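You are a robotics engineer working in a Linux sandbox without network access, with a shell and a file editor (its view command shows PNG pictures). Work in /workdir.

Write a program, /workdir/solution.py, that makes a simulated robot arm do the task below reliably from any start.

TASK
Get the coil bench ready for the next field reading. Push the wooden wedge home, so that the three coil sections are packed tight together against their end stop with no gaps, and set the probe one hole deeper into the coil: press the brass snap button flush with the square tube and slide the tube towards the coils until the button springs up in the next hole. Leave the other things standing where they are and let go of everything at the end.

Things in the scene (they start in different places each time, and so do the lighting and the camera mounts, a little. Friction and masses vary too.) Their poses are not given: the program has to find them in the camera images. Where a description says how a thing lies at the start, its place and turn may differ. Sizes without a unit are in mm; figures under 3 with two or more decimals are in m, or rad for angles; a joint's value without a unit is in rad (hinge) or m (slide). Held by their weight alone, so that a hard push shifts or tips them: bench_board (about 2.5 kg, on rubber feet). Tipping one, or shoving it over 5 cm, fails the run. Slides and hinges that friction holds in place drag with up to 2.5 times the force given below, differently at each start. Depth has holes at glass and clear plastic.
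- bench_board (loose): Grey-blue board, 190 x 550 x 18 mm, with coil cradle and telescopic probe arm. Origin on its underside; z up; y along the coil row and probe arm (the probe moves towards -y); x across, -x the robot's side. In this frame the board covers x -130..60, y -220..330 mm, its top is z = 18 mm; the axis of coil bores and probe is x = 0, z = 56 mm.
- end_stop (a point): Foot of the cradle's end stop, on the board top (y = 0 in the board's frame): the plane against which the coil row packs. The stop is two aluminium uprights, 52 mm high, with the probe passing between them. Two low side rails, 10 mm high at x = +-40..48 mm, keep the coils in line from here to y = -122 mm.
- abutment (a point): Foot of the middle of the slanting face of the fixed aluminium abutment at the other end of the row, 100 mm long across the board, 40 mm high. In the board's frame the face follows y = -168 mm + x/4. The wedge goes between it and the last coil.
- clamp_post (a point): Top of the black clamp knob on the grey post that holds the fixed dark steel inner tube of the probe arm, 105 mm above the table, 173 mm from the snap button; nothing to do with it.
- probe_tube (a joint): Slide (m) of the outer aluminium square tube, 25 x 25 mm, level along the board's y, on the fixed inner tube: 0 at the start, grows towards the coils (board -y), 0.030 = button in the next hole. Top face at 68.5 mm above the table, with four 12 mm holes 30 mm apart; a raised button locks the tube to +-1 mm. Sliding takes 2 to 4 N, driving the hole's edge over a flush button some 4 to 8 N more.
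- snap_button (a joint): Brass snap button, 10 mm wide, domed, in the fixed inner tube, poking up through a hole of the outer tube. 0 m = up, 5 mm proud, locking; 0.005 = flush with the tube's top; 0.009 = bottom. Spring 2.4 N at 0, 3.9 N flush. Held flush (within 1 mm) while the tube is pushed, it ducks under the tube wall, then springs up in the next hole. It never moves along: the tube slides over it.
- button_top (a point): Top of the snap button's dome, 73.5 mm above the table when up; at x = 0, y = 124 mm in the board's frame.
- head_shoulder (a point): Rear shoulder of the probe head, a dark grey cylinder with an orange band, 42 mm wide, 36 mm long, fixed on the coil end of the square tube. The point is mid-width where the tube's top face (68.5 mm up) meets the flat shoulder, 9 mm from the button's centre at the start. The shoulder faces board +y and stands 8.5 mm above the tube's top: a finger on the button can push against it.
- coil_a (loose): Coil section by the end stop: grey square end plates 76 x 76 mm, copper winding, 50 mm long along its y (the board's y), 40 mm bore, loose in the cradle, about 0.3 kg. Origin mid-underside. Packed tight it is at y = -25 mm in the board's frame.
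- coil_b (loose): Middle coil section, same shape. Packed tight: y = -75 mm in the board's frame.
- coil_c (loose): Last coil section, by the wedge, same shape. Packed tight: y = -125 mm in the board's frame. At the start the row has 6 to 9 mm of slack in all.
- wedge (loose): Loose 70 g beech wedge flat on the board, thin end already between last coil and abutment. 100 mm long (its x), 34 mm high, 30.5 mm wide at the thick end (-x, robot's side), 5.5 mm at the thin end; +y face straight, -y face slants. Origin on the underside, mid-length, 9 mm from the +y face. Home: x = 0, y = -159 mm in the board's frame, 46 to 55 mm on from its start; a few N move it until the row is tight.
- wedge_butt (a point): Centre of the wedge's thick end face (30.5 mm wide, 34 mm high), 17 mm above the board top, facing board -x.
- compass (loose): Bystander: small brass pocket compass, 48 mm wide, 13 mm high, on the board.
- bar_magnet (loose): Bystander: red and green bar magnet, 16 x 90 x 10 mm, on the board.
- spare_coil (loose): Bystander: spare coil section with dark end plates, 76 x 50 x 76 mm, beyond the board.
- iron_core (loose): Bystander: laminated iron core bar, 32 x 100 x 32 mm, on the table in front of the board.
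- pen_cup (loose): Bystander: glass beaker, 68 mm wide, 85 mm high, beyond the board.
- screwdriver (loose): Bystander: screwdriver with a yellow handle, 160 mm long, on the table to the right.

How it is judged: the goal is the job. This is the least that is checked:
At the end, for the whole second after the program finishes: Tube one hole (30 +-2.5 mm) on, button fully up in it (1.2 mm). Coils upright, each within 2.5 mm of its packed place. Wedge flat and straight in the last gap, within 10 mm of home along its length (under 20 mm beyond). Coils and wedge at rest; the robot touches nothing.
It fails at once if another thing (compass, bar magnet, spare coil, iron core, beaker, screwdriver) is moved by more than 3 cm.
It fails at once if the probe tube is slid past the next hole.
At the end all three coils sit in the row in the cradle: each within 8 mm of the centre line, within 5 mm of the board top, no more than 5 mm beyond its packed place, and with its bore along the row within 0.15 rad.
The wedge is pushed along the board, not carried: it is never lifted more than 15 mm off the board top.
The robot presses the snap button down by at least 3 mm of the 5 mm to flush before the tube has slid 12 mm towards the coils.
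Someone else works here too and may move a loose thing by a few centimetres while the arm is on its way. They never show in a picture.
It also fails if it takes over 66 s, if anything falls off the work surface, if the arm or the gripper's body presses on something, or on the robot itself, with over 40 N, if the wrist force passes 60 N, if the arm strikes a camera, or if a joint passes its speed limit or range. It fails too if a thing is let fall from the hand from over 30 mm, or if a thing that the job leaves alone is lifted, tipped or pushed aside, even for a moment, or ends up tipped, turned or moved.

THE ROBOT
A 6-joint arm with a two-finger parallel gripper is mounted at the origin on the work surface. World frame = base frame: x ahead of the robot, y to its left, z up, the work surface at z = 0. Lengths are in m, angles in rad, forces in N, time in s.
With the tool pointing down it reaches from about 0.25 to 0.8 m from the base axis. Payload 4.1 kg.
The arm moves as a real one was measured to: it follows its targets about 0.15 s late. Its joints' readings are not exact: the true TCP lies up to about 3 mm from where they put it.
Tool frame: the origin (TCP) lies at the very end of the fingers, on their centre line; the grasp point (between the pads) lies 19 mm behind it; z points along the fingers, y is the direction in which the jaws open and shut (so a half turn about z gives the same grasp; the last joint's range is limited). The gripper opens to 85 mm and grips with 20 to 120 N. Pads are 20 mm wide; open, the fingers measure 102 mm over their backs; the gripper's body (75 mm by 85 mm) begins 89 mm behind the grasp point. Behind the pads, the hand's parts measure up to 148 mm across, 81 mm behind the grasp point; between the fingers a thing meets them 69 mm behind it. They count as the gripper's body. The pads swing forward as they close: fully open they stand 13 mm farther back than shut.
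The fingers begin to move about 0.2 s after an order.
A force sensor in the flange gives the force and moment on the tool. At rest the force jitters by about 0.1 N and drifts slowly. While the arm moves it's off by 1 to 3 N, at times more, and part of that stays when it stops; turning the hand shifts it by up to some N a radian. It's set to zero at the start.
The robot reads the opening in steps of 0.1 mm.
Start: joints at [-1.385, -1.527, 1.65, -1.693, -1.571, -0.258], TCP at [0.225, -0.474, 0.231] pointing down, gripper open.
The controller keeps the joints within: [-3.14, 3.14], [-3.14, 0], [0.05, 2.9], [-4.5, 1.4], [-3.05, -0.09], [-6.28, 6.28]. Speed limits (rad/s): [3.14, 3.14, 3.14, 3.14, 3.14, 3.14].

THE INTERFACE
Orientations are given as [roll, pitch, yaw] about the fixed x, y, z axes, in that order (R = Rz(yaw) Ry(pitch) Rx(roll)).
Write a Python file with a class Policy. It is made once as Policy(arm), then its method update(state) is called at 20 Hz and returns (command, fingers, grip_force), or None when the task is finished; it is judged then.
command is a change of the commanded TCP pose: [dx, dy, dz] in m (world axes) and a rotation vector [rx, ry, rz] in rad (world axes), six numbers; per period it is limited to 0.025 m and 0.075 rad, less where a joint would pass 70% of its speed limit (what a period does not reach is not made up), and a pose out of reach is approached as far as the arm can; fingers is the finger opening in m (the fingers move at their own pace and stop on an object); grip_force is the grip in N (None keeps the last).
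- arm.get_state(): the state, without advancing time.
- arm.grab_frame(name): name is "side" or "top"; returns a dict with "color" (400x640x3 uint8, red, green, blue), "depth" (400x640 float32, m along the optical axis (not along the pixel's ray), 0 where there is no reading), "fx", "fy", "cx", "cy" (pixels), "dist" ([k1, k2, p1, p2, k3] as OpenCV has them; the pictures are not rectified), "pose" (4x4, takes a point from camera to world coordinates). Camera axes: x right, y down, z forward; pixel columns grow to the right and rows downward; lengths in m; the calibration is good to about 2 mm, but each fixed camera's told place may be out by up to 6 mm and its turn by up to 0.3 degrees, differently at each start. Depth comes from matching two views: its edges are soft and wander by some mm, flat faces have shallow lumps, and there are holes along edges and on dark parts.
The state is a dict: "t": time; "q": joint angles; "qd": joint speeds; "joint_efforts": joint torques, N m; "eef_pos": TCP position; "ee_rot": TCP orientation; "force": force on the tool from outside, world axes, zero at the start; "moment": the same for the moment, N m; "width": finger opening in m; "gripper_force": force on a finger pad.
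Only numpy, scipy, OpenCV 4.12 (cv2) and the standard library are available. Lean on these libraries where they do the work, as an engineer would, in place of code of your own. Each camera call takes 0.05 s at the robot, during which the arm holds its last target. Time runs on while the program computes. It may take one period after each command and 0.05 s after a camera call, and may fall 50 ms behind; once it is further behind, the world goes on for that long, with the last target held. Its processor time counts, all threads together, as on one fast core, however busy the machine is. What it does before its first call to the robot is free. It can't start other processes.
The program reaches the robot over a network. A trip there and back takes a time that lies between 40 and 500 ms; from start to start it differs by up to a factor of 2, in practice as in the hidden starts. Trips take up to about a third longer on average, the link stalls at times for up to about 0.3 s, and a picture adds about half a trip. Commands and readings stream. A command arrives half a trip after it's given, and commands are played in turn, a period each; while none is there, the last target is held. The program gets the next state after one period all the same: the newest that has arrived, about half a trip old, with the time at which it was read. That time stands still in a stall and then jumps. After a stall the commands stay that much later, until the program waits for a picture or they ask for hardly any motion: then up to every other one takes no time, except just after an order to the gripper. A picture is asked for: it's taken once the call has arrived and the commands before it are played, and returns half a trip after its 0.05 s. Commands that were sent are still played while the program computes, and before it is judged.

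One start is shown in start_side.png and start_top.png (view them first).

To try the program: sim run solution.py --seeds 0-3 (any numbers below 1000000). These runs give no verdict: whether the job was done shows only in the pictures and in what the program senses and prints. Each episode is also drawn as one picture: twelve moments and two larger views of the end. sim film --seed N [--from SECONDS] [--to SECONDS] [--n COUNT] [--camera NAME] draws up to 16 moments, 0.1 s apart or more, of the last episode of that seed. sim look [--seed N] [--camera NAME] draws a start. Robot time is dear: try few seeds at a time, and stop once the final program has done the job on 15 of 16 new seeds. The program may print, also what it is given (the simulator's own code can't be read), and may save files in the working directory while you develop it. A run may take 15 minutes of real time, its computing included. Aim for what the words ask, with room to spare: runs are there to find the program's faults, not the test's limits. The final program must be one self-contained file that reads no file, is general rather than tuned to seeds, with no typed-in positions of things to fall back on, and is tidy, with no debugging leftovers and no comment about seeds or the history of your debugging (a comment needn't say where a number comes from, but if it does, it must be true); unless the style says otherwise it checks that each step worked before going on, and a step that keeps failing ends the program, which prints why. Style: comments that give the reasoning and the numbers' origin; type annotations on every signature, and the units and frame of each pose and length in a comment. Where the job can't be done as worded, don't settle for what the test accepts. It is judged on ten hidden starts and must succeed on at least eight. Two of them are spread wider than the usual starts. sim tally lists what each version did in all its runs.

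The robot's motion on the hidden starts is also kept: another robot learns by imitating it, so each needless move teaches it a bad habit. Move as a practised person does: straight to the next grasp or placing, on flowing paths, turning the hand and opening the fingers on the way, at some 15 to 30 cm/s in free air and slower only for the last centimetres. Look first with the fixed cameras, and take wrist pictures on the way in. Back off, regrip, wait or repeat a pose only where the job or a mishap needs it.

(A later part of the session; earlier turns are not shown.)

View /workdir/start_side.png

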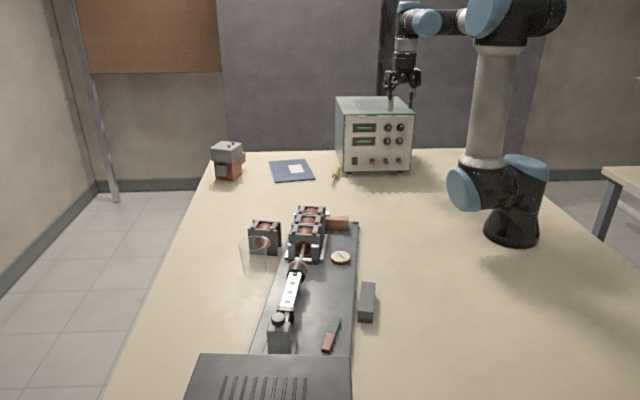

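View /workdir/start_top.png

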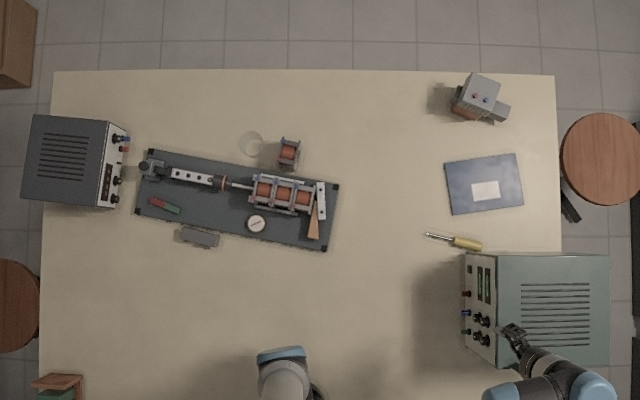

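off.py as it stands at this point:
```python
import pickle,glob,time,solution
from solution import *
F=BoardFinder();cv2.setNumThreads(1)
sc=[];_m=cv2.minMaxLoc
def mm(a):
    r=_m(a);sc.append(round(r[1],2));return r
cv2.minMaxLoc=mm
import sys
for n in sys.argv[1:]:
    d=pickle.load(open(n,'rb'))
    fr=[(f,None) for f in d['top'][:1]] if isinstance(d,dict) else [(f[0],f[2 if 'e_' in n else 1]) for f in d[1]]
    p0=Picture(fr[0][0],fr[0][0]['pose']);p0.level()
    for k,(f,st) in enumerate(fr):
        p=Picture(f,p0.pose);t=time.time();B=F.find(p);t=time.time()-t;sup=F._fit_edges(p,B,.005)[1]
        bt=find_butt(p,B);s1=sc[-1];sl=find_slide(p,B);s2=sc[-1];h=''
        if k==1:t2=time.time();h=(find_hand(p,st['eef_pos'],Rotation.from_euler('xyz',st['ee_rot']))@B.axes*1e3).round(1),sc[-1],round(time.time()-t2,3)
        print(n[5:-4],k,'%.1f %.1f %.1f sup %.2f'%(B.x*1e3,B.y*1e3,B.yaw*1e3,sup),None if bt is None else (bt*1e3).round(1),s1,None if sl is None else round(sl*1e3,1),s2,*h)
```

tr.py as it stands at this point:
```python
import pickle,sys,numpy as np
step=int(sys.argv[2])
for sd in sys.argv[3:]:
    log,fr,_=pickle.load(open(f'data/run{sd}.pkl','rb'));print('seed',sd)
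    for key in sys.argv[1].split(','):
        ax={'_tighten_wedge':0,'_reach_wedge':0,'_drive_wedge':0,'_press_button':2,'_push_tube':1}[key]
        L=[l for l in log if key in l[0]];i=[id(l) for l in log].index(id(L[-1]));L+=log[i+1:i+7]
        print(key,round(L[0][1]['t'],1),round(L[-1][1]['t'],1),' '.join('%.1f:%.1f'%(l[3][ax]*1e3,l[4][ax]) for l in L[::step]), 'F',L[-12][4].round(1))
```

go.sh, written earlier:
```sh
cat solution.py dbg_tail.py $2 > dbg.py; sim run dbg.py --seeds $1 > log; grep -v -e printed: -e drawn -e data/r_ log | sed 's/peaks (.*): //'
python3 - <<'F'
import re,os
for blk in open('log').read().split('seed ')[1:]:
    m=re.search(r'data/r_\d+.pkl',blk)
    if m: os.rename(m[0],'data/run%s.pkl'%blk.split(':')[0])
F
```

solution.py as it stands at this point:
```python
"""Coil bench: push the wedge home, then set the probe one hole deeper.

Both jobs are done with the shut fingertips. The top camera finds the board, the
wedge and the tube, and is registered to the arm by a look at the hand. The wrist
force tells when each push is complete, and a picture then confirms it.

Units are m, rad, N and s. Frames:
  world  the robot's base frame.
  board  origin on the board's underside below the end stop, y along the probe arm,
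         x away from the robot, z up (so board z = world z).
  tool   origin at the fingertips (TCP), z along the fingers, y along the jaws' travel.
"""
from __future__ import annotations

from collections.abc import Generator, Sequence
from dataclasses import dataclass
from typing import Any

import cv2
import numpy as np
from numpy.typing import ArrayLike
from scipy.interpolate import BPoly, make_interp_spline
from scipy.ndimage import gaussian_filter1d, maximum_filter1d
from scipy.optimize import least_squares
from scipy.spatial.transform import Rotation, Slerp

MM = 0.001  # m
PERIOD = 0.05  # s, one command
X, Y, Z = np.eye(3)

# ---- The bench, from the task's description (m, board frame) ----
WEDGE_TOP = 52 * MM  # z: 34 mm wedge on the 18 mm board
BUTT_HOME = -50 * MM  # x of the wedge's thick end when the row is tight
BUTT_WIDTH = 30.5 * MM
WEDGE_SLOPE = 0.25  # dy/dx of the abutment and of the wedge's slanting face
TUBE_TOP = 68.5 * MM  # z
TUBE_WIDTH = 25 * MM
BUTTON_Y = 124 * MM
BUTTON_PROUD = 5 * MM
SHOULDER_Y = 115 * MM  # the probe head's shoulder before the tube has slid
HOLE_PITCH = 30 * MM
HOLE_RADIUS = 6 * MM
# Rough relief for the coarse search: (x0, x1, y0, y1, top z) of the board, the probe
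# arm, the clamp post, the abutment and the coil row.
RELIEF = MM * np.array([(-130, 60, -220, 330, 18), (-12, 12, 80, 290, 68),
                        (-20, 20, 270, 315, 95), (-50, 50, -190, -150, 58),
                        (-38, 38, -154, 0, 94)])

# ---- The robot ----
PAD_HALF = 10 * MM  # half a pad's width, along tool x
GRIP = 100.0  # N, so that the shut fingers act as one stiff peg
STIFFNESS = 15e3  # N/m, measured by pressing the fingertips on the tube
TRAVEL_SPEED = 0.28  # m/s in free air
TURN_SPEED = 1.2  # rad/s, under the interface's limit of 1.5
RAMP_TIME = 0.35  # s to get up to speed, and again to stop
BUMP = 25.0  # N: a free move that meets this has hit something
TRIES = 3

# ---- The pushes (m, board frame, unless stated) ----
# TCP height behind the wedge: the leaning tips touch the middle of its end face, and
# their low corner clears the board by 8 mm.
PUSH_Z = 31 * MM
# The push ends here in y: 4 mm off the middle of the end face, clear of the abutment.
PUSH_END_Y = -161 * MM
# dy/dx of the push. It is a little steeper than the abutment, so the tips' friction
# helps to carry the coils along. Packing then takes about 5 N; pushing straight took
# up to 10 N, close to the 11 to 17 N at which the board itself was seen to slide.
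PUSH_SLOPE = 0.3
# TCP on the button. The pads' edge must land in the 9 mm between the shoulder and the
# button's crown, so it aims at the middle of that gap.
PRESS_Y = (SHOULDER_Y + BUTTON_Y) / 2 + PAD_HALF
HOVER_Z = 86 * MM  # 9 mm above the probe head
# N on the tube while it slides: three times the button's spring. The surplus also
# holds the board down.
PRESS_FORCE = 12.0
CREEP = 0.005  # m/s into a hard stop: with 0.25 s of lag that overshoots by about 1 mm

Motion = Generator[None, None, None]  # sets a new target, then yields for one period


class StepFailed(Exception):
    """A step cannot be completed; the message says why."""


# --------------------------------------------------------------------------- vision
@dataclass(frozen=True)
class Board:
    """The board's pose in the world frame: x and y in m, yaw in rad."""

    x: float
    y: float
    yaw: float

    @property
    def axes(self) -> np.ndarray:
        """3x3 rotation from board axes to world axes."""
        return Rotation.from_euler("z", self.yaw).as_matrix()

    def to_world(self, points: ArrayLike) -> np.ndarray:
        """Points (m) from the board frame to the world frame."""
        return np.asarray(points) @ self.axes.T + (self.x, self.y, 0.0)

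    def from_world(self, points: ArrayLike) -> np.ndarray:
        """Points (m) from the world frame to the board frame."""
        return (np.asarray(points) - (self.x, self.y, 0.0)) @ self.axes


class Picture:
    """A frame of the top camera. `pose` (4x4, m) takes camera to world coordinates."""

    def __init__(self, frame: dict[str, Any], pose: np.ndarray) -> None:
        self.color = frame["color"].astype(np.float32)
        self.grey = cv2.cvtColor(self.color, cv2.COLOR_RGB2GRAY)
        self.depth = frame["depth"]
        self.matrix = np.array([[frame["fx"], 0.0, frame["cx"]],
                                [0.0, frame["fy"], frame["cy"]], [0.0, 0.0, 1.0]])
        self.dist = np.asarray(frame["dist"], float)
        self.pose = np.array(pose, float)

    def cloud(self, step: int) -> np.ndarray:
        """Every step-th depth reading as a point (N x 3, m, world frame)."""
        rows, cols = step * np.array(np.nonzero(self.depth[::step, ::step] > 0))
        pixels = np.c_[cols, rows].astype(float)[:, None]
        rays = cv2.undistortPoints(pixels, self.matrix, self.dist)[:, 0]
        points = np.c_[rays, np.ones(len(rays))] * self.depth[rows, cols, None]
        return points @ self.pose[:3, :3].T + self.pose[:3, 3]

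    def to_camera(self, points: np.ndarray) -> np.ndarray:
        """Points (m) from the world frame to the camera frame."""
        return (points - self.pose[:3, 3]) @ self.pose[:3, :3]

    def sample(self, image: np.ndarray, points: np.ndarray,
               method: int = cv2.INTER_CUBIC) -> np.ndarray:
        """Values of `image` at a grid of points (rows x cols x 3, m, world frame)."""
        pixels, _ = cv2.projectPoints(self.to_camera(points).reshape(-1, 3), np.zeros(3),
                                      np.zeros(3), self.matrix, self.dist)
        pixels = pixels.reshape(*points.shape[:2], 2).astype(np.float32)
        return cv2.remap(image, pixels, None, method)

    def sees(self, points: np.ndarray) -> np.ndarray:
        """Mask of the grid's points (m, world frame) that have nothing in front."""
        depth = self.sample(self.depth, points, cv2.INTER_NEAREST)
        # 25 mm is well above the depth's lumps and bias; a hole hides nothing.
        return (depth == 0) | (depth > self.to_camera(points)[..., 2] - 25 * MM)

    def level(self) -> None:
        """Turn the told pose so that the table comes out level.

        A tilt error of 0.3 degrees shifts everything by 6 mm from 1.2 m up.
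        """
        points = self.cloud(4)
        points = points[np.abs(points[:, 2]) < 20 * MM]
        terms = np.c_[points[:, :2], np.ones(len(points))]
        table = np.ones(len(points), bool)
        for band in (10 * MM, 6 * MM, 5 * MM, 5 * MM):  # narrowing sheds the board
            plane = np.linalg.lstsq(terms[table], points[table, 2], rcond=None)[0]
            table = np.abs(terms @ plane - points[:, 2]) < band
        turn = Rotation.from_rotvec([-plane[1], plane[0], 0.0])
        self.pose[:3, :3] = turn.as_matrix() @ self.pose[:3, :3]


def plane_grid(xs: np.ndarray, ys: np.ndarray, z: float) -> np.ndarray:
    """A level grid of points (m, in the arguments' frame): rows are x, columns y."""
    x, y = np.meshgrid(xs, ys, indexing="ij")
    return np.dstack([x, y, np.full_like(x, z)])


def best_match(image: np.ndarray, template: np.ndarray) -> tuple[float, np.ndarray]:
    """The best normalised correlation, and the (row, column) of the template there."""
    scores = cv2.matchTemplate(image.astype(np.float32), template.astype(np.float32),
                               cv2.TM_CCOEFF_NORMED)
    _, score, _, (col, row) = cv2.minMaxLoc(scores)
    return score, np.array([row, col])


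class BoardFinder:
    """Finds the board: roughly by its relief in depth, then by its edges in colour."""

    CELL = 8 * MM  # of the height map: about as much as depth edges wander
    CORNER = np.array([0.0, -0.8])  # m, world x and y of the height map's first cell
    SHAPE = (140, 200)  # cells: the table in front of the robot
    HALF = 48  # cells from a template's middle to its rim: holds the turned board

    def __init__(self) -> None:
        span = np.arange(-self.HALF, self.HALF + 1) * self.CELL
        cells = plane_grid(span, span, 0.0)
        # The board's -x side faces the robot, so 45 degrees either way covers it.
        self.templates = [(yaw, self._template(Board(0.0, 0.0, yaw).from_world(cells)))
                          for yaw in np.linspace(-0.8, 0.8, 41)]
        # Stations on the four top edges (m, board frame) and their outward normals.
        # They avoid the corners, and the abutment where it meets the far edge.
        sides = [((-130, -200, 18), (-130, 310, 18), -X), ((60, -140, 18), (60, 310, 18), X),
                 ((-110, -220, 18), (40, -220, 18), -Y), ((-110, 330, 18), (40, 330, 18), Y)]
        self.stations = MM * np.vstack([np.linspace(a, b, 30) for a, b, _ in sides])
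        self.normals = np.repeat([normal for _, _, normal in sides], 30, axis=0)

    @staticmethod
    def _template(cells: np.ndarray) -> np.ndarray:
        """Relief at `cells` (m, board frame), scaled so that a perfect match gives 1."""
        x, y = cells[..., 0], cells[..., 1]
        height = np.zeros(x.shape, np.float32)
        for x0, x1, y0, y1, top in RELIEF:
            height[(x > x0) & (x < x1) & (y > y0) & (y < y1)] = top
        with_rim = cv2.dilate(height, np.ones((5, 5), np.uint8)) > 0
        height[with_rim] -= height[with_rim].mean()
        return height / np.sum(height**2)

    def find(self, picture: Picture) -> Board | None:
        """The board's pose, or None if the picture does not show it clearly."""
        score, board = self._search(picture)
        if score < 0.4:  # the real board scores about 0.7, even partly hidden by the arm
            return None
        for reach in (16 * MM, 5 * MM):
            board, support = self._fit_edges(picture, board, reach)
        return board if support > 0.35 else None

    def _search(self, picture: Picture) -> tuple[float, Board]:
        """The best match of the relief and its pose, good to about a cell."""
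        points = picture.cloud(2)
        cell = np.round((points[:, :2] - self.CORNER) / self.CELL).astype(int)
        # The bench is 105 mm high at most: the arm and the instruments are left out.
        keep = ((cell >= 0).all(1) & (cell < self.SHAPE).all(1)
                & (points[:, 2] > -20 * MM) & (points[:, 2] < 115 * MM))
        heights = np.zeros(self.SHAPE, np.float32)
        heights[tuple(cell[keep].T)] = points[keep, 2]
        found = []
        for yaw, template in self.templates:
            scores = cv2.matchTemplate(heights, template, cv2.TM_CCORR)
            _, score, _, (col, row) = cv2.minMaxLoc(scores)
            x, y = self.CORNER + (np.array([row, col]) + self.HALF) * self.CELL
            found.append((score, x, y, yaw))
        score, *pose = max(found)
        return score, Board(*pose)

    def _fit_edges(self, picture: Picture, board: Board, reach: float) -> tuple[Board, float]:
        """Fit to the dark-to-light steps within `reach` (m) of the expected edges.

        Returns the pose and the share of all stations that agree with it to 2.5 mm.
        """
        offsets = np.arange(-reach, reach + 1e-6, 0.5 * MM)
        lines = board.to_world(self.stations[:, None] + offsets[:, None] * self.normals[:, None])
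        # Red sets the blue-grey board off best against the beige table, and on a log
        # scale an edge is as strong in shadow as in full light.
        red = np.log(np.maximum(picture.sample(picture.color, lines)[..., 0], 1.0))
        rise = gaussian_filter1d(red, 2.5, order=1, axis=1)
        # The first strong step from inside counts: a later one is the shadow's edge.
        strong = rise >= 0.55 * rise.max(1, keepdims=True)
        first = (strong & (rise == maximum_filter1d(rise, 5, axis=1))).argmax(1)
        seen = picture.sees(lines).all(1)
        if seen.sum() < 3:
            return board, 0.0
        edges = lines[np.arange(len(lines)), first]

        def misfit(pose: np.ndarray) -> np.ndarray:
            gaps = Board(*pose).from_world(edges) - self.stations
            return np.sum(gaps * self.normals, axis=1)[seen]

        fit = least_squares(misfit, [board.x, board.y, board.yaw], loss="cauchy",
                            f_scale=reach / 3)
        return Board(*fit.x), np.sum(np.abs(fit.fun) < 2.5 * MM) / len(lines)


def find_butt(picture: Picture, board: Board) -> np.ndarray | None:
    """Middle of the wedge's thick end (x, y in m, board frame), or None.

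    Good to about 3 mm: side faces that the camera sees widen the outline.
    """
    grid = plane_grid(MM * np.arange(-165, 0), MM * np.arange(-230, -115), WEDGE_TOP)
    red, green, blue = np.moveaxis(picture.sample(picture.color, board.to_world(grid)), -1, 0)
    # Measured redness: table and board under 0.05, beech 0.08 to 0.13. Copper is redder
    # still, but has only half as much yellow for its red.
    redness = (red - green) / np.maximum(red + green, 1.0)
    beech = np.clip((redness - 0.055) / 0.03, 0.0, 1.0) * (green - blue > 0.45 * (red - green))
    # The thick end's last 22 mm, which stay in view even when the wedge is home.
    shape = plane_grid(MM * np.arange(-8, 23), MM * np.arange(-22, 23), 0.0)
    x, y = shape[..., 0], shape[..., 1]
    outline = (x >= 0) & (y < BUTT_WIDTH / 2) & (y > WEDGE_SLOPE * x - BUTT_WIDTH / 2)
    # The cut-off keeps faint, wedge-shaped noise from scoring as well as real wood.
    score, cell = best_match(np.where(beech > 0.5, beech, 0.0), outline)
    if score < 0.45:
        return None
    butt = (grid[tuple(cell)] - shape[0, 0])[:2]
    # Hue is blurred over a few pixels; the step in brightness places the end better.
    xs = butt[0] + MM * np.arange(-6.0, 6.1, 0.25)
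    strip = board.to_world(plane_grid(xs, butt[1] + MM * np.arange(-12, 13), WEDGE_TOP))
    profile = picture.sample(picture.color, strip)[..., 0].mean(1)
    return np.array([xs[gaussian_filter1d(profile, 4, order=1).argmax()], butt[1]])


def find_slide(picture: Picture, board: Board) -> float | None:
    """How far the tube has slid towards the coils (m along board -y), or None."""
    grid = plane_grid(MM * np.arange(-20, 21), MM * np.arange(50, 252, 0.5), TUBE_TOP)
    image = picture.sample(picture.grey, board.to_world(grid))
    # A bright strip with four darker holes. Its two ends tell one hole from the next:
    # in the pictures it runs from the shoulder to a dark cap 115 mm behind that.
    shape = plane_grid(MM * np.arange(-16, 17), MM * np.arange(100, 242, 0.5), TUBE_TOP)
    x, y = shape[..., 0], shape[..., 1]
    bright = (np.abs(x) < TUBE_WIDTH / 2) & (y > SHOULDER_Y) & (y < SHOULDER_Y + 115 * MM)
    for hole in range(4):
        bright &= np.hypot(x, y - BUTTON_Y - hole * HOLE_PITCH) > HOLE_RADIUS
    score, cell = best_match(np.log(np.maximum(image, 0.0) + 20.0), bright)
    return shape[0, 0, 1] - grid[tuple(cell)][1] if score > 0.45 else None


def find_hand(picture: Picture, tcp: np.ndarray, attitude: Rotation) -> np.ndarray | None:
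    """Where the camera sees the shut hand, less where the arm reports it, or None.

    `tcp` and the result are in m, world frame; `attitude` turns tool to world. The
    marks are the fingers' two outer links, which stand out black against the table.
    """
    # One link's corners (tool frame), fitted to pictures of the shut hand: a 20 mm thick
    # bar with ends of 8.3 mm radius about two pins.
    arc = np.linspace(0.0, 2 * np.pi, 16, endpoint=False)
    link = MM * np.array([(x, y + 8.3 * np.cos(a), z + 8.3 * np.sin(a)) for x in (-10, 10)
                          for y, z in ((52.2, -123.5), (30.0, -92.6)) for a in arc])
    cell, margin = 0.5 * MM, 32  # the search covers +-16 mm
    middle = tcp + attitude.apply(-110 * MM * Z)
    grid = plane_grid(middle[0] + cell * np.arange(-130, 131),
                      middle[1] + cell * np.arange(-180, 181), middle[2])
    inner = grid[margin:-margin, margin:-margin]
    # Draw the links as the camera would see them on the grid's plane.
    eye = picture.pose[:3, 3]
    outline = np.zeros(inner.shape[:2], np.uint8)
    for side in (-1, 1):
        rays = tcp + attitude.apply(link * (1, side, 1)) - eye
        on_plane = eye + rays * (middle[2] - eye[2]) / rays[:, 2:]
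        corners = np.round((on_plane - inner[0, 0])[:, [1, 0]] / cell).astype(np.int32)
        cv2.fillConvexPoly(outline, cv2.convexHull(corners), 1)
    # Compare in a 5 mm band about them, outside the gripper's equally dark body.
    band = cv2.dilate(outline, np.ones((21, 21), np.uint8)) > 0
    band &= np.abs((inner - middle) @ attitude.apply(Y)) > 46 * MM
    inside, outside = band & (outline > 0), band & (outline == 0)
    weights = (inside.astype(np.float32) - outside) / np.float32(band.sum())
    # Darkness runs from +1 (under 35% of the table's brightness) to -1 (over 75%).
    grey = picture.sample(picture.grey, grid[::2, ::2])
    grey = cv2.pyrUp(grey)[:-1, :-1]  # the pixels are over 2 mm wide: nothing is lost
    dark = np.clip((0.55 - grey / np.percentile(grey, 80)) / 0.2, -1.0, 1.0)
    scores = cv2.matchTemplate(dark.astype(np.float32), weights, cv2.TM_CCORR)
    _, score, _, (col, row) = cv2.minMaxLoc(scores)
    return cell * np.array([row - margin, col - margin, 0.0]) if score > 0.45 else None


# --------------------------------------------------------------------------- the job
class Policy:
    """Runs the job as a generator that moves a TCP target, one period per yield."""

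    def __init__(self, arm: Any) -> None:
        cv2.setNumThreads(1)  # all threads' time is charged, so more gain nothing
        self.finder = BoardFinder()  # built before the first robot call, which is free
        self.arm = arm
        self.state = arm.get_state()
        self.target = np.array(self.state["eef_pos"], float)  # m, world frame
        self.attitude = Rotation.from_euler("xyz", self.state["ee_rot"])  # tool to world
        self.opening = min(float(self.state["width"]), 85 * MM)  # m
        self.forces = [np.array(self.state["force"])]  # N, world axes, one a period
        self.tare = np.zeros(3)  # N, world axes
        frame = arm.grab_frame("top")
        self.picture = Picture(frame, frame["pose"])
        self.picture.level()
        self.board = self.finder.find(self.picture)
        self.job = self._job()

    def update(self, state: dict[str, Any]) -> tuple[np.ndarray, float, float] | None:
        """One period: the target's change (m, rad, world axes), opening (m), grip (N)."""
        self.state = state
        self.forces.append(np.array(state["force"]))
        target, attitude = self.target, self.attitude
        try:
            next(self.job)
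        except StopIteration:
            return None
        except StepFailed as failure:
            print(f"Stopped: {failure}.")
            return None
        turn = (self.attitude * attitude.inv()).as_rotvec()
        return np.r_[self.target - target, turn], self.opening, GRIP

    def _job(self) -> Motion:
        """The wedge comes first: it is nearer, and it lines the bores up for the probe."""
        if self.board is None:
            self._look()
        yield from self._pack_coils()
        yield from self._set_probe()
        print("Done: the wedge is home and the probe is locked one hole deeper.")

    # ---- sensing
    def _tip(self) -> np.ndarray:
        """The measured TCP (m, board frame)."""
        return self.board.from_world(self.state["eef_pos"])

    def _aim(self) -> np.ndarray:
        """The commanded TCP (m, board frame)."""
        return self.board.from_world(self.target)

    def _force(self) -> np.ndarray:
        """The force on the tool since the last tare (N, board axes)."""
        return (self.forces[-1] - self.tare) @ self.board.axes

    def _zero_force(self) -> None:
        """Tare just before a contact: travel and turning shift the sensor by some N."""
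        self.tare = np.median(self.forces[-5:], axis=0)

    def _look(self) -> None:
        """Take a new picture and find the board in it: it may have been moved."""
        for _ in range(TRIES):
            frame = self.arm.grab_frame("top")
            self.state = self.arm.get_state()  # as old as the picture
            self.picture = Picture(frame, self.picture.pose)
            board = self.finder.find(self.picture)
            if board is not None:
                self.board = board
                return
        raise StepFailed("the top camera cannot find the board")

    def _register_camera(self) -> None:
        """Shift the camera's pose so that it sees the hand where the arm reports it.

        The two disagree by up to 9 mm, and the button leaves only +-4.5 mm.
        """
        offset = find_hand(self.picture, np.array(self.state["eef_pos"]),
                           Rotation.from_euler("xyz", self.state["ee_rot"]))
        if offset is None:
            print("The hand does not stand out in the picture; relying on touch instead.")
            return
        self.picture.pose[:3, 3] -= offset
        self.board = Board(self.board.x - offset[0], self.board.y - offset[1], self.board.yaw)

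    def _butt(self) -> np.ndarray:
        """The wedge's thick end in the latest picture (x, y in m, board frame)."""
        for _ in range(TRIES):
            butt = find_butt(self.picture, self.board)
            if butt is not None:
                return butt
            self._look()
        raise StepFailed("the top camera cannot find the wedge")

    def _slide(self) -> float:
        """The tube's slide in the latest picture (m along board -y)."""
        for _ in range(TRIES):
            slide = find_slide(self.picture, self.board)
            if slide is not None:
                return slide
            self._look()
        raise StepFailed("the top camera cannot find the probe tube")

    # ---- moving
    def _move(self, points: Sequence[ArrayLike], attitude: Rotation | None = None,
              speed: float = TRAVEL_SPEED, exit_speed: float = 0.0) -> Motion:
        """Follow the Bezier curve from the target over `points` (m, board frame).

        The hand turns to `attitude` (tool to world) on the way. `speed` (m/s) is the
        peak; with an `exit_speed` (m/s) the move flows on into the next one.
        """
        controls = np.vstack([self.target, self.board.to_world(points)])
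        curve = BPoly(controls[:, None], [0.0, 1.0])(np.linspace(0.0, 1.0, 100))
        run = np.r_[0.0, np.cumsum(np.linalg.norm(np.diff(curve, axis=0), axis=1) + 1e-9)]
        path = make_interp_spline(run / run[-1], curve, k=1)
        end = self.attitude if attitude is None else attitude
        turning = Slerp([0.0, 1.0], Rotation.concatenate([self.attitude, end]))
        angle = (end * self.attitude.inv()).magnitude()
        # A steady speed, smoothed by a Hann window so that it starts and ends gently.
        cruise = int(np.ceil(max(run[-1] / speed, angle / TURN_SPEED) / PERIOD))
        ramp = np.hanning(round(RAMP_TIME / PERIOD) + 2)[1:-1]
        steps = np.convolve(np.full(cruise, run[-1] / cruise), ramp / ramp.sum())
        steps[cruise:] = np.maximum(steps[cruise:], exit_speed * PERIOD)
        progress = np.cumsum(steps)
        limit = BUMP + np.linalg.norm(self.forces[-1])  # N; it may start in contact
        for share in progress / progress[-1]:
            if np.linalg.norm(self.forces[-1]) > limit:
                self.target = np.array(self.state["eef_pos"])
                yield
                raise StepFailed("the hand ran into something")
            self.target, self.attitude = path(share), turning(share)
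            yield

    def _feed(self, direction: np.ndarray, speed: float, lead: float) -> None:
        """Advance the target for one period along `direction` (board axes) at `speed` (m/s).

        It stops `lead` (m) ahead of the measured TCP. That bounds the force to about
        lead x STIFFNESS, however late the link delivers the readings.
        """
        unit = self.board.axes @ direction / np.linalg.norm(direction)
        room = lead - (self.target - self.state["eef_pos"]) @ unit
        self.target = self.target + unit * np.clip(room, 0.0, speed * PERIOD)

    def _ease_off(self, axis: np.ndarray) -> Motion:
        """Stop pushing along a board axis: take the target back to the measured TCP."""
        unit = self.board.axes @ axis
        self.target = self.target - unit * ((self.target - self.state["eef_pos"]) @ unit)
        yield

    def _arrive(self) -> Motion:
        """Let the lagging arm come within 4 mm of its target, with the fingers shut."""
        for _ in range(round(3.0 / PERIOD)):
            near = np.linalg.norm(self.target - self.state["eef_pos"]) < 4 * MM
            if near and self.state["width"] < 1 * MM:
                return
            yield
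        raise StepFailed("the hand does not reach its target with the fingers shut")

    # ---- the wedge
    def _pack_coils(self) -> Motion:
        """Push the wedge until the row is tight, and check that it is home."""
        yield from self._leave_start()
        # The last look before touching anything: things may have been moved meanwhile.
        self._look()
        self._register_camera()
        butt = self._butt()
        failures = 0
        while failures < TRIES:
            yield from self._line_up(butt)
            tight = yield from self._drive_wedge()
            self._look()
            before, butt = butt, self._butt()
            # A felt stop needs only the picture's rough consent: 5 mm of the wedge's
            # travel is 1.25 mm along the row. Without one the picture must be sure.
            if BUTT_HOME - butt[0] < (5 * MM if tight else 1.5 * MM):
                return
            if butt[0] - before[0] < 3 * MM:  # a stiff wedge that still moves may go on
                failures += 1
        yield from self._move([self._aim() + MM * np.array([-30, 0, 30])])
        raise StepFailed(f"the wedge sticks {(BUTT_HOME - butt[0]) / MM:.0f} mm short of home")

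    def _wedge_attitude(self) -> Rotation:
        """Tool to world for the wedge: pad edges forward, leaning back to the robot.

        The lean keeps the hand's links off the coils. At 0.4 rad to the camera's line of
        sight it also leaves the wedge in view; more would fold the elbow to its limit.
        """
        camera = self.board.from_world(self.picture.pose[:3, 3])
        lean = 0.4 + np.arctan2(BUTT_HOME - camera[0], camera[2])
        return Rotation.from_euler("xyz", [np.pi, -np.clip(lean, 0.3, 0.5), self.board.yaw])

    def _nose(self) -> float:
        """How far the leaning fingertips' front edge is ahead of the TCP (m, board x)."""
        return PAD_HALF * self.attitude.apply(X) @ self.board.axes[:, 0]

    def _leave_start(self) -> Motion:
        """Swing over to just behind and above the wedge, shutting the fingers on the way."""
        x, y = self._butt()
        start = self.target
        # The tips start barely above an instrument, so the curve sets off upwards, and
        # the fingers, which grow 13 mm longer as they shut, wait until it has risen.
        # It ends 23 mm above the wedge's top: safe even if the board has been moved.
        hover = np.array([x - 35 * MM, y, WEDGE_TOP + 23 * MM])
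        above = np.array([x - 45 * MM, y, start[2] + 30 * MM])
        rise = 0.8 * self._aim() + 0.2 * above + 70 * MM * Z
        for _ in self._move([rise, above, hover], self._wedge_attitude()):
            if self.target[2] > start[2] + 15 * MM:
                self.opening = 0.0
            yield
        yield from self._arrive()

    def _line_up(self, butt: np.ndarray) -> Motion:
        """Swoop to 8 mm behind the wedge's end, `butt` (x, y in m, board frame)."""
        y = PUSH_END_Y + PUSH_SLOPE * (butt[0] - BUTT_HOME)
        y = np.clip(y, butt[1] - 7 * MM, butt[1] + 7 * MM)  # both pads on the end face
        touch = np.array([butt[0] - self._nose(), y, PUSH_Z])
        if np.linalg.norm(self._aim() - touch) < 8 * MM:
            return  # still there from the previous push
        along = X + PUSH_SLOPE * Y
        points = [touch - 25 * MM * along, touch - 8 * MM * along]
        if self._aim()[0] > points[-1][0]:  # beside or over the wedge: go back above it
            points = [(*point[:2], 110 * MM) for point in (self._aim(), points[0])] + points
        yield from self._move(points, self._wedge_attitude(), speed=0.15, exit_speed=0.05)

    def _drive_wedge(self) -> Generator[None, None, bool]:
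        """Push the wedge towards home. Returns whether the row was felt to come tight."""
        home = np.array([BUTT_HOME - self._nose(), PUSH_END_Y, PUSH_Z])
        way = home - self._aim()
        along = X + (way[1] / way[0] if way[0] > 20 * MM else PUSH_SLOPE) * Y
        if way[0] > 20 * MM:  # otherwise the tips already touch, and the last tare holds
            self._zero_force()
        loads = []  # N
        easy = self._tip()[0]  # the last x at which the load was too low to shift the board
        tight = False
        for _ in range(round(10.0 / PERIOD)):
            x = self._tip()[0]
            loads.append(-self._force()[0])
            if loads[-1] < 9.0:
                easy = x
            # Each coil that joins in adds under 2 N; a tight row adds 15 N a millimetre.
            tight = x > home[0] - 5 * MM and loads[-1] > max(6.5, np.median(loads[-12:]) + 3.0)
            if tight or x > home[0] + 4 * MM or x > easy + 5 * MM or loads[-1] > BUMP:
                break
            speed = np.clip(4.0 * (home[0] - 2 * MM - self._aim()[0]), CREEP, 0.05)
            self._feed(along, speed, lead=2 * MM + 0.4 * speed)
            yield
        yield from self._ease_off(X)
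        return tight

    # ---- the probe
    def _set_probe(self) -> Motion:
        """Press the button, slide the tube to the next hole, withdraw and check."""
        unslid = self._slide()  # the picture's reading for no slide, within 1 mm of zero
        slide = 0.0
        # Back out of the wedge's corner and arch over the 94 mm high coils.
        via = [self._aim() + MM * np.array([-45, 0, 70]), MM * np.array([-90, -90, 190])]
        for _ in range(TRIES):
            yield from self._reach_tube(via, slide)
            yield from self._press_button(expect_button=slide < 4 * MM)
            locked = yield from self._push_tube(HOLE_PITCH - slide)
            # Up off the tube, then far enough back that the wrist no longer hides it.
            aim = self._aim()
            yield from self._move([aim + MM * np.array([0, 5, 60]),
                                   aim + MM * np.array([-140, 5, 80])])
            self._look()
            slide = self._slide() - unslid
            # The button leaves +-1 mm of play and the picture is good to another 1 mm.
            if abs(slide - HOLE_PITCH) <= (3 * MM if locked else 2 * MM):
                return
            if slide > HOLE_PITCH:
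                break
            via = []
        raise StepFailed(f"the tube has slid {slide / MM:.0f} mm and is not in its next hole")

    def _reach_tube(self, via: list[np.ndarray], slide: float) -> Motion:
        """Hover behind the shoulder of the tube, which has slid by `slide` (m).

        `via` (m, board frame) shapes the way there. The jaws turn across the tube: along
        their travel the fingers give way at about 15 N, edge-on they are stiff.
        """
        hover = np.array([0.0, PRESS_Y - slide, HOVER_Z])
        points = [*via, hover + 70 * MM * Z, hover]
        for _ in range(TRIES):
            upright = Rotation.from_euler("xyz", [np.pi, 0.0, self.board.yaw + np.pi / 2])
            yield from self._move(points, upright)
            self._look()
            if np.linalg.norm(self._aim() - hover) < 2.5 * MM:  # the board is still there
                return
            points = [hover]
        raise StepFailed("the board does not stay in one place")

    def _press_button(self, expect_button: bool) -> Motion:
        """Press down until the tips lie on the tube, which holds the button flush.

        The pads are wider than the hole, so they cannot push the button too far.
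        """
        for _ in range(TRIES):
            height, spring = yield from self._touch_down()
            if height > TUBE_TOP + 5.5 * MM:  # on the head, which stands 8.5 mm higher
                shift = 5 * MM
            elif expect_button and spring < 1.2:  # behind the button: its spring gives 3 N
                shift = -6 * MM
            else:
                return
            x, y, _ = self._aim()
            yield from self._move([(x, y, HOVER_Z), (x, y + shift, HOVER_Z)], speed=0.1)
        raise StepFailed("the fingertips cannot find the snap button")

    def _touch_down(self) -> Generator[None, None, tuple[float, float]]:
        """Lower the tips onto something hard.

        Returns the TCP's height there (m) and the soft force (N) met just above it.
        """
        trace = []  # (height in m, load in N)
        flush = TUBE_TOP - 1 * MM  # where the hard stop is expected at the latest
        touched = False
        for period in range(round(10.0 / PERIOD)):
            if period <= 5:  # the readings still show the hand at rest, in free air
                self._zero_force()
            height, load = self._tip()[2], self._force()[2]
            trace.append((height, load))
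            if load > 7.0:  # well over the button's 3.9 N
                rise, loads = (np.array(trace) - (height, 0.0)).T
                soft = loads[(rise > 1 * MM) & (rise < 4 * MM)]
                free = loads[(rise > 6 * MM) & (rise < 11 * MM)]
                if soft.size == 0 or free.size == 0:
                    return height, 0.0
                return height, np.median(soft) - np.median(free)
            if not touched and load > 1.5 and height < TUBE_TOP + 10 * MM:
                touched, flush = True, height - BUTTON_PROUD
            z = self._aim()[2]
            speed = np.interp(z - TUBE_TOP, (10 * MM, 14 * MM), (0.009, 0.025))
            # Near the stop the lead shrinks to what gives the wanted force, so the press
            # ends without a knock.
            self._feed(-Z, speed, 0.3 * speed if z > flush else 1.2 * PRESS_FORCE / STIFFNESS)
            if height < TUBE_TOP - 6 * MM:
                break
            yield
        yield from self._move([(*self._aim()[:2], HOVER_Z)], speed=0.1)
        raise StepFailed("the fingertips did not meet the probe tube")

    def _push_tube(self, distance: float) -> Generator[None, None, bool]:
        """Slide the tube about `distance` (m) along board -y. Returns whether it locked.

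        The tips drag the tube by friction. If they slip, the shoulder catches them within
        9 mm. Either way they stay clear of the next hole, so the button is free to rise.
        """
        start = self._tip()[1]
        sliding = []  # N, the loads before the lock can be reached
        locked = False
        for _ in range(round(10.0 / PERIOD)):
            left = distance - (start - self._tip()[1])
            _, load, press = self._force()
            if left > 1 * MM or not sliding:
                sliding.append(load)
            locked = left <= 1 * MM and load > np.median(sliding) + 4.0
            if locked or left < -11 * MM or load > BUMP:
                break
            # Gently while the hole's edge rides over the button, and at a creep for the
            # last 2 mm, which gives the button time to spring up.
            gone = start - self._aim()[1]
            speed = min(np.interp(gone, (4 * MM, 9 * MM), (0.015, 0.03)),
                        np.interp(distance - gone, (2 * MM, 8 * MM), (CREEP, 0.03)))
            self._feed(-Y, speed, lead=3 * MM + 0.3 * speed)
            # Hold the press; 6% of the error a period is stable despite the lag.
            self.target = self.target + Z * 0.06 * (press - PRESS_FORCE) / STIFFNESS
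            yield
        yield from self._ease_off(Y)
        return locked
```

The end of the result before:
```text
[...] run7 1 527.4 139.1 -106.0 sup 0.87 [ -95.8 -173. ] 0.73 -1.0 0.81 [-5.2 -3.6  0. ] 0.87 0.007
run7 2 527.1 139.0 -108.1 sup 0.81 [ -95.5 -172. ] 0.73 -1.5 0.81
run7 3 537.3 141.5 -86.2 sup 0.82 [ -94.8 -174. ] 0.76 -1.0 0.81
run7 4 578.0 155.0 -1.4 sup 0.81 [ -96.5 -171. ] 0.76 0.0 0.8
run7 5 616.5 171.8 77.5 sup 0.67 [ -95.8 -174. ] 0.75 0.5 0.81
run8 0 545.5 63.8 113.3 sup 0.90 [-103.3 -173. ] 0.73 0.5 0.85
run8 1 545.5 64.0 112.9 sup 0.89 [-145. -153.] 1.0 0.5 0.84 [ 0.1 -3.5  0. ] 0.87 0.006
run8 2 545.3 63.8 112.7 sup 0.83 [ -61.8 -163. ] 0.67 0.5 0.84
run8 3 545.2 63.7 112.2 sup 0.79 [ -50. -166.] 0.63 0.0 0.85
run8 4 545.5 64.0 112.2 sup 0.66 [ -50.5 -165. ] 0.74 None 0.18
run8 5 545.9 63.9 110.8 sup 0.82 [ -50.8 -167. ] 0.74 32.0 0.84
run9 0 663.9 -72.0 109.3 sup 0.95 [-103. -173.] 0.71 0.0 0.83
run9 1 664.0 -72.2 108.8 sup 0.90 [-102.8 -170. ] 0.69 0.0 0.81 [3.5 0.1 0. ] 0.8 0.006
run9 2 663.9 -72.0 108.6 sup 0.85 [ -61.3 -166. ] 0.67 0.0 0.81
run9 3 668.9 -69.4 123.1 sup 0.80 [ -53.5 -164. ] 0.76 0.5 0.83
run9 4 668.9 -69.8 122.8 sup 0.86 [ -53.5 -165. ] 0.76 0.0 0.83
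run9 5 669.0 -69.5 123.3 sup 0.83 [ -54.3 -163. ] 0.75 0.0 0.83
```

```bash
cd /workdir; cat > ed.py <<'E'
s=open('solution.py').read()
def rep(a,b):
    global s
    assert s.count(a)==1,a
    s=s.replace(a,b)
def between(a,b,new):
    global s
    i=s.index(a);j=s.index(b,i) if b else len(s)
    s=s[:i]+new+s[j:]
def save(): open('solution.py','w').write(s)
E
python3 - <<'E'
from ed import *
between('def best_match','class BoardFinder','''def best_match(image: np.ndarray, template: np.ndarray,
               method: int = cv2.TM_CCORR) -> tuple[float, np.ndarray]:
    """The best correlation, and the (row, column) of the template's corner there."""
    scores = cv2.matchTemplate(image.astype(np.float32), template.astype(np.float32), method)
    _, score, _, (col, row) = cv2.minMaxLoc(scores)
    return score, np.array([row, col])


''')
between('            scores = cv2.matchTemplate(heights','            found.append','''            score, corner = best_match(heights, template)
            x, y = self.CORNER + (corner + self.HALF) * self.CELL
''')
between('    # Measured redness','    butt = (grid','''    # Measured redness: table and board under 0.05, beech 0.08 to 0.13. Copper is redder
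    # still, but has only half as much yellow for its red.
    redness = (red - green) / np.maximum(red + green, 1.0)
    beech = np.clip((redness - 0.055) / 0.03, 0.0, 1.0) * (green - blue > 0.6 * (red - green))
    # Hue bleeds a few pixels on to the dark board; weighting by brightness trims that.
    beech *= np.minimum(red / np.percentile(red, 90), 1.0)
    # The thick end's last 22 mm, which stay in view even when the wedge is home.
    shape = plane_grid(MM * np.arange(-8, 23), MM * np.arange(-22, 23), 0.0)
    x, y = shape[..., 0], shape[..., 1]
    outline = (x >= 0) & (y < BUTT_WIDTH / 2) & (y > WEDGE_SLOPE * x - BUTT_WIDTH / 2)
    # The score is the share of wood inside the outline less the share around it.
    score, cell = best_match(beech, outline / outline.sum() - ~outline / (~outline).sum())
    if score < 0.15:
        return None
''')
rep("    # Hue is blurred over a few pixels; the step in brightness places the end better.","    # The step in brightness places the end more sharply than hue can.")
rep("20.0), bright)","20.0), bright,\n                             cv2.TM_CCOEFF_NORMED)")
between("    scores = cv2.matchTemplate(dark","\n\n# ------",'''    score, corner = best_match(dark, weights)
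    return np.r_[cell * (corner - margin), 0.0] if score > 0.45 else None
''')
rep('''        slide = 0.0
''','''        slide = 0.0  # m along board -y since the start
''')
rep("self._reach_tube(via, slide)","self._reach_tube(via, unslid + slide)")
rep('''            self._look()
            if np.linalg.norm(self._aim() - hover) < 2.5 * MM:  # the board is still there
                return
''','''            expected = self.board
            self._look()
            if np.linalg.norm(self._aim() - hover) < 3.5 * MM:
                # Nobody has moved it, and the earlier, unobstructed view is the better one.
                self.board = expected
                return
''')
save()
E
python3 off.py data/s*.pkl data/e_* data/run* | cut -d' ' -f1,2,8-| sed 's/\] \([0-9.]*\).*/] \1/' | paste - - -
sh go.sh 6-9;  python3 tr.py _drive_wedge,_press_button,_push_tube 2 7 9
```

```text
s0 0 [-105.5 -176. ] 0.72	s1 0 [-104.5 -173. ] 0.73	s10 0 [-104.3 -174. ] 0.7
s11 0 [-103.5 -175. ] 0.6	s2 0 [ -96.2 -175. ] 0.66	s3 0 [-101.8 -174. ] 0.67
s4 0 [ -97. -175.] 0.58	s5 0 [-102.8 -174. ] 0.7	s6 0 [-105.3 -174. ] 0.6
s7 0 [ -95. -173.] 0.7	s8 0 [-103.3 -175. ] 0.62	s9 0 [-102.8 -175. ] 0.65
e_5567 0 [-101.8 -174. ] 0.67	e_5567 1 [-100.8 -175. ] 0.69	e_5567 2 [-100.8 -175. ] 0.7
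e_5567 3 [ -47.8 -166. ] 0.48	e_5567 4 [ -50. -165.] 0.42	e_5567 5 [ -50. -166.] 0.42
e_5567 6 [ -50. -166.] 0.44	e_5567 7 [ -49.5 -165. ] 0.43	e_5739 0 [ -96.2 -175. ] 0.66
e_5739 1 [ -96.2 -175. ] 0.67	e_5739 2 [ -96.5 -175. ] 0.66	e_5739 3 [ -51. -165.] 0.64
e_5739 4 [ -49.7 -165. ] 0.5	e_5739 5 [ -50. -165.] 0.51	e_5739 6 [ -50.2 -164. ] 0.53
e_5739 7 [ -50.2 -164. ] 0.54	run6 0 [-105.3 -174. ] 0.6	run6 1 [-105.3 -174. ] 0.61
run6 2 [ -65.5 -168. ] 0.58	run6 3 [ -50.2 -165. ] 0.49	run6 4 [ -50.2 -165. ] 0.59
run6 5 [ -50.5 -165. ] 0.6	run7 0 [ -95. -173.] 0.7	run7 1 [ -94.5 -173. ] 0.72
run7 2 [ -94. -174.] 0.7	run7 3 [ -94. -175.] 0.69	run7 4 [ -94.8 -174. ] 0.7
run7 5 [ -94. -175.] 0.72	run8 0 [-103.3 -175. ] 0.62	run8 1 [-103. -175.] 0.7
run8 2 [ -61.8 -168. ] 0.6	run8 3 [ -50. -166.] 0.58	run8 4 [ -50.5 -166. ] 0.67
run8 5 [ -50.5 -166. ] 0.68	run9 0 [-102.8 -175. ] 0.65	run9 1 [-102.5 -174. ] 0.66
run9 2 [ -58.5 -165. ] 0.62	run9 3 [ -50.2 -165. ] 0.65	run9 4 [ -50.5 -165. ] 0.65
run9 5 [ -50.8 -165. ] 0.64		
seed 6: ran (15.82 s, 0.33 s of it while the program computed)
  {'wrist_N': 19.11, 'joint_speed': 0.35}
    Done: the wedge is home and the probe is locked one hole deeper.
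seed 7: ran (11.57 s, 0.4 s of it while the program computed)
  {'wrist_N': 14.47, 'joint_speed': 0.42}
    Stopped: the board does not stay in one place.
seed 8: ran (15.88 s, 0.33 s of it while the program computed)
  {'wrist_N': 17.1, 'joint_speed': 0.39}
    Done: the wedge is home and the probe is locked one hole deeper.
seed 9: ran (15.21 s, 0.32 s of it while the program computed)
  {'wrist_N': 18.24, 'joint_speed': 0.34}
    Done: the wedge is home and the probe is locked one hole deeper.
4 run
seed 7
_drive_wedge 3.8 7.2 -121.5:-0.0 -117.0:-0.9 -112.8:0.2 -107.7:-0.7 -102.9:-1.2 -98.1:-1.1 -93.7:-0.3 -89.0:-1.3 -84.2:-2.3 -79.1:-1.6 -74.3:-2.2 -70.3:-2.9 -67.4:-2.6 -65.3:-2.9 -64.0:-3.1 -63.1:-3.4 -62.5:-3.0 -61.9:-3.1 -61.4:-3.0 -61.0:-3.2 -60.6:-4.8 -60.1:-4.3 -59.6:-4.1 -59.1:-4.3 -58.7:-5.0 -58.2:-4.9 -57.7:-5.0 -57.2:-4.6 -56.7:-4.7 -56.4:-8.0 -55.6:-3.6 -55.7:-1.8 -56.7:0.6 F [-4.8 -2.2  1.8]
Traceback (most recent call last):
  File "/workdir/tr.py", line 7, in <module>
    L=[l for l in log if key in l[0]];i=[id(l) for l in log].index(id(L[-1]));L+=log[i+1:i+7]
                                                                      ~^^^^
IndexError: list index out of range
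```

```bash
cd /workdir; python3 off.py data/run7.pkl; python3 tr.py _drive_wedge,_press_button,_push_tube 2 6 8 9; python3 - <<'E'
import pickle,cv2,numpy as np
log,fr,_=pickle.load(open('data/run7.pkl','rb'))
c=lambda k:cv2.resize(fr[k][0]['color'][120:320,90:390,::-1],None,fx=3,fy=3,interpolation=cv2.INTER_CUBIC)
cv2.imwrite('pics/a.png',np.hstack([c(2),c(4)]))
E
```

View /workdir/pics/a.png

```text
run7 0 527.7 139.1 -105.1 sup 0.88 [ -95. -173.] 0.7 -1.0 0.81
run7 1 527.6 139.0 -106.1 sup 0.87 [ -94.8 -174. ] 0.72 -1.0 0.81 [-4.3 -2.   0. ] 0.9 0.009
run7 2 526.7 138.9 -109.5 sup 0.75 [ -47. -163.] 0.62 -1.5 0.81
run7 3 524.6 119.4 -102.2 sup 0.51 [ -48.8 -143. ] 0.55 None 0.29
run7 4 523.9 119.1 -104.0 sup 0.57 [ -47.8 -143. ] 0.55 None 0.2
run7 5 526.9 139.3 -106.7 sup 0.63 [ -47.8 -163. ] 0.56 None -0.01
seed 6
_drive_wedge 3.2 6.6 -132.0:0.3 -127.4:-0.2 -122.3:-0.4 -117.6:-0.6 -112.8:-1.1 -108.4:-0.9 -103.7:-1.0 -98.9:-0.4 -94.4:-1.0 -89.7:-1.1 -84.9:-0.7 -80.6:-2.4 -75.5:-3.5 -71.2:-3.5 -67.9:-3.5 -65.8:-3.1 -64.2:-3.2 -63.2:-4.7 -62.6:-5.8 -62.1:-5.9 -61.6:-6.0 -61.1:-6.2 -60.6:-5.8 -60.2:-5.7 -59.6:-5.0 -59.2:-5.3 -58.7:-5.4 -58.3:-5.2 -57.8:-6.8 -57.8:-11.9 -58.1:-3.6 -58.4:-1.0 F [-5.4 -3.1  0.5]
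_press_button 8.1 10.4 89.3:-1.5 86.4:0.3 85.4:0.4 83.4:0.3 81.4:0.1 79.9:0.3 78.9:0.1 77.9:0.1 77.0:0.2 76.1:-0.1 75.2:-0.3 74.5:1.9 73.6:2.4 72.7:2.9 71.9:2.9 71.1:3.1 70.6:3.6 70.2:3.3 70.0:3.5 69.9:7.2 69.8:9.7 69.8:11.6 F [-0.5  0.3  3.6]
_push_tube 10.2 13.3 129.5:0.7 129.5:0.5 129.3:2.6 129.0:7.9 128.1:9.6 126.7:9.7 125.2:12.0 122.8:8.8 119.9:8.2 117.0:8.4 114.2:8.4 111.0:8.3 108.1:7.8 105.7:7.0 104.1:5.7 102.9:3.9 101.5:0.4 100.9:1.2 100.6:3.0 100.4:5.0 100.1:5.4 99.7:5.5 99.7:5.5 98.7:5.2 98.5:5.3 98.1:5.5 97.8:7.5 97.6:9.5 97.3:11.6 97.1:13.5 96.6:12.0 96.0:11.1 F [-4.4  7.5 12.3]
seed 8
_drive_wedge 3.5 6.7 -130.2:0.0 -125.9:-0.2 -121.3:0.2 -116.1:0.4 -111.7:-0.3 -106.6:-0.9 -101.8:-1.1 -97.0:-0.7 -92.2:-1.0 -87.9:-1.7 -83.1:-1.7 -78.3:-1.4 -73.7:-2.7 -69.8:-2.3 -66.8:-3.0 -65.1:-4.9 -63.9:-4.7 -63.0:-4.5 -62.4:-4.5 -61.9:-4.8 -61.4:-4.1 -60.9:-4.4 -60.4:-4.3 -59.9:-4.5 -59.5:-4.5 -59.0:-4.6 -58.6:-7.3 -57.9:-13.2 -58.2:-3.5 -58.5:-1.2 F [-4.5 -2.2  0.9]
_press_button 8.2 10.5 89.3:-0.3 86.4:-0.3 85.6:0.0 83.8:-0.3 81.5:-0.3 80.1:-0.2 79.1:0.1 78.2:0.0 77.3:0.1 76.4:-0.1 75.4:0.3 74.6:1.6 74.0:2.1 73.0:2.6 72.1:3.0 71.2:3.4 70.3:3.3 69.9:3.6 69.8:6.2 69.7:10.8 69.6:12.6 69.6:12.4 F [-0.8  0.3  3.2]
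_push_tube 10.2 13.4 129.0:-0.0 129.0:-0.3 128.8:2.6 128.3:6.7 127.2:7.1 125.7:8.6 124.0:8.8 121.5:6.2 118.7:6.9 118.7:6.9 118.7:6.9 112.3:5.5 111.3:6.1 109.0:5.5 107.2:5.7 105.1:4.7 103.5:3.4 102.2:0.9 101.2:-1.6 100.5:-0.6 100.2:1.5 99.9:3.2 99.5:3.5 99.1:3.3 98.5:3.7 98.0:3.4 97.6:4.2 97.3:6.6 97.1:8.2 96.8:10.7 96.5:10.9 96.0:11.3 96.3:3.8 F [-3.3  5.5 11.5]
seed 9
_drive_wedge 3.3 6.6 -128.5:-0.4 -124.3:-0.1 -120.1:-0.6 -115.0:-0.3 -110.2:-1.0 -105.9:-0.4 -100.7:-0.9 -96.3:-0.5 -91.5:-1.0 -86.3:-0.7 -82.0:-1.9 -76.8:-1.7 -72.3:-3.0 -69.0:-2.6 -66.1:-2.5 -64.5:-2.7 -63.2:-3.0 -62.5:-3.1 -62.0:-4.6 -61.5:-4.3 -61.0:-4.4 -60.5:-3.9 -60.0:-4.3 -59.6:-4.9 -59.1:-4.6 -58.7:-4.6 -58.1:-4.9 -57.7:-6.2 -57.9:-11.5 -58.2:-3.9 -58.5:-0.1 F [-4.6 -2.8  0.5]
_press_button 8.0 10.2 89.3:0.0 86.4:0.0 85.4:0.0 83.4:0.3 81.5:0.3 79.9:0.4 78.9:0.1 78.0:0.1 77.1:-0.2 76.2:0.5 75.3:0.4 74.5:2.6 73.7:2.8 72.9:3.2 72.0:3.3 71.2:3.7 70.3:4.0 70.0:7.1 70.0:8.1 69.9:10.9 F [-0.9  0.4  3.3]
_push_tube 9.9 12.8 129.5:0.8 129.5:0.9 129.2:3.8 128.7:7.6 127.6:7.9 126.2:9.3 124.5:9.7 121.9:6.7 119.0:6.7 116.3:7.0 113.0:6.6 110.0:6.8 107.2:6.4 104.8:4.4 103.3:3.4 101.8:0.1 101.0:0.3 100.6:2.0 100.4:3.5 100.0:4.0 99.5:3.7 99.0:3.7 98.5:4.3 98.1:4.6 97.8:7.1 97.6:8.9 97.3:10.6 97.2:12.7 97.4:7.8 97.4:-0.1 F [-3.8  5.6 11.6]
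```

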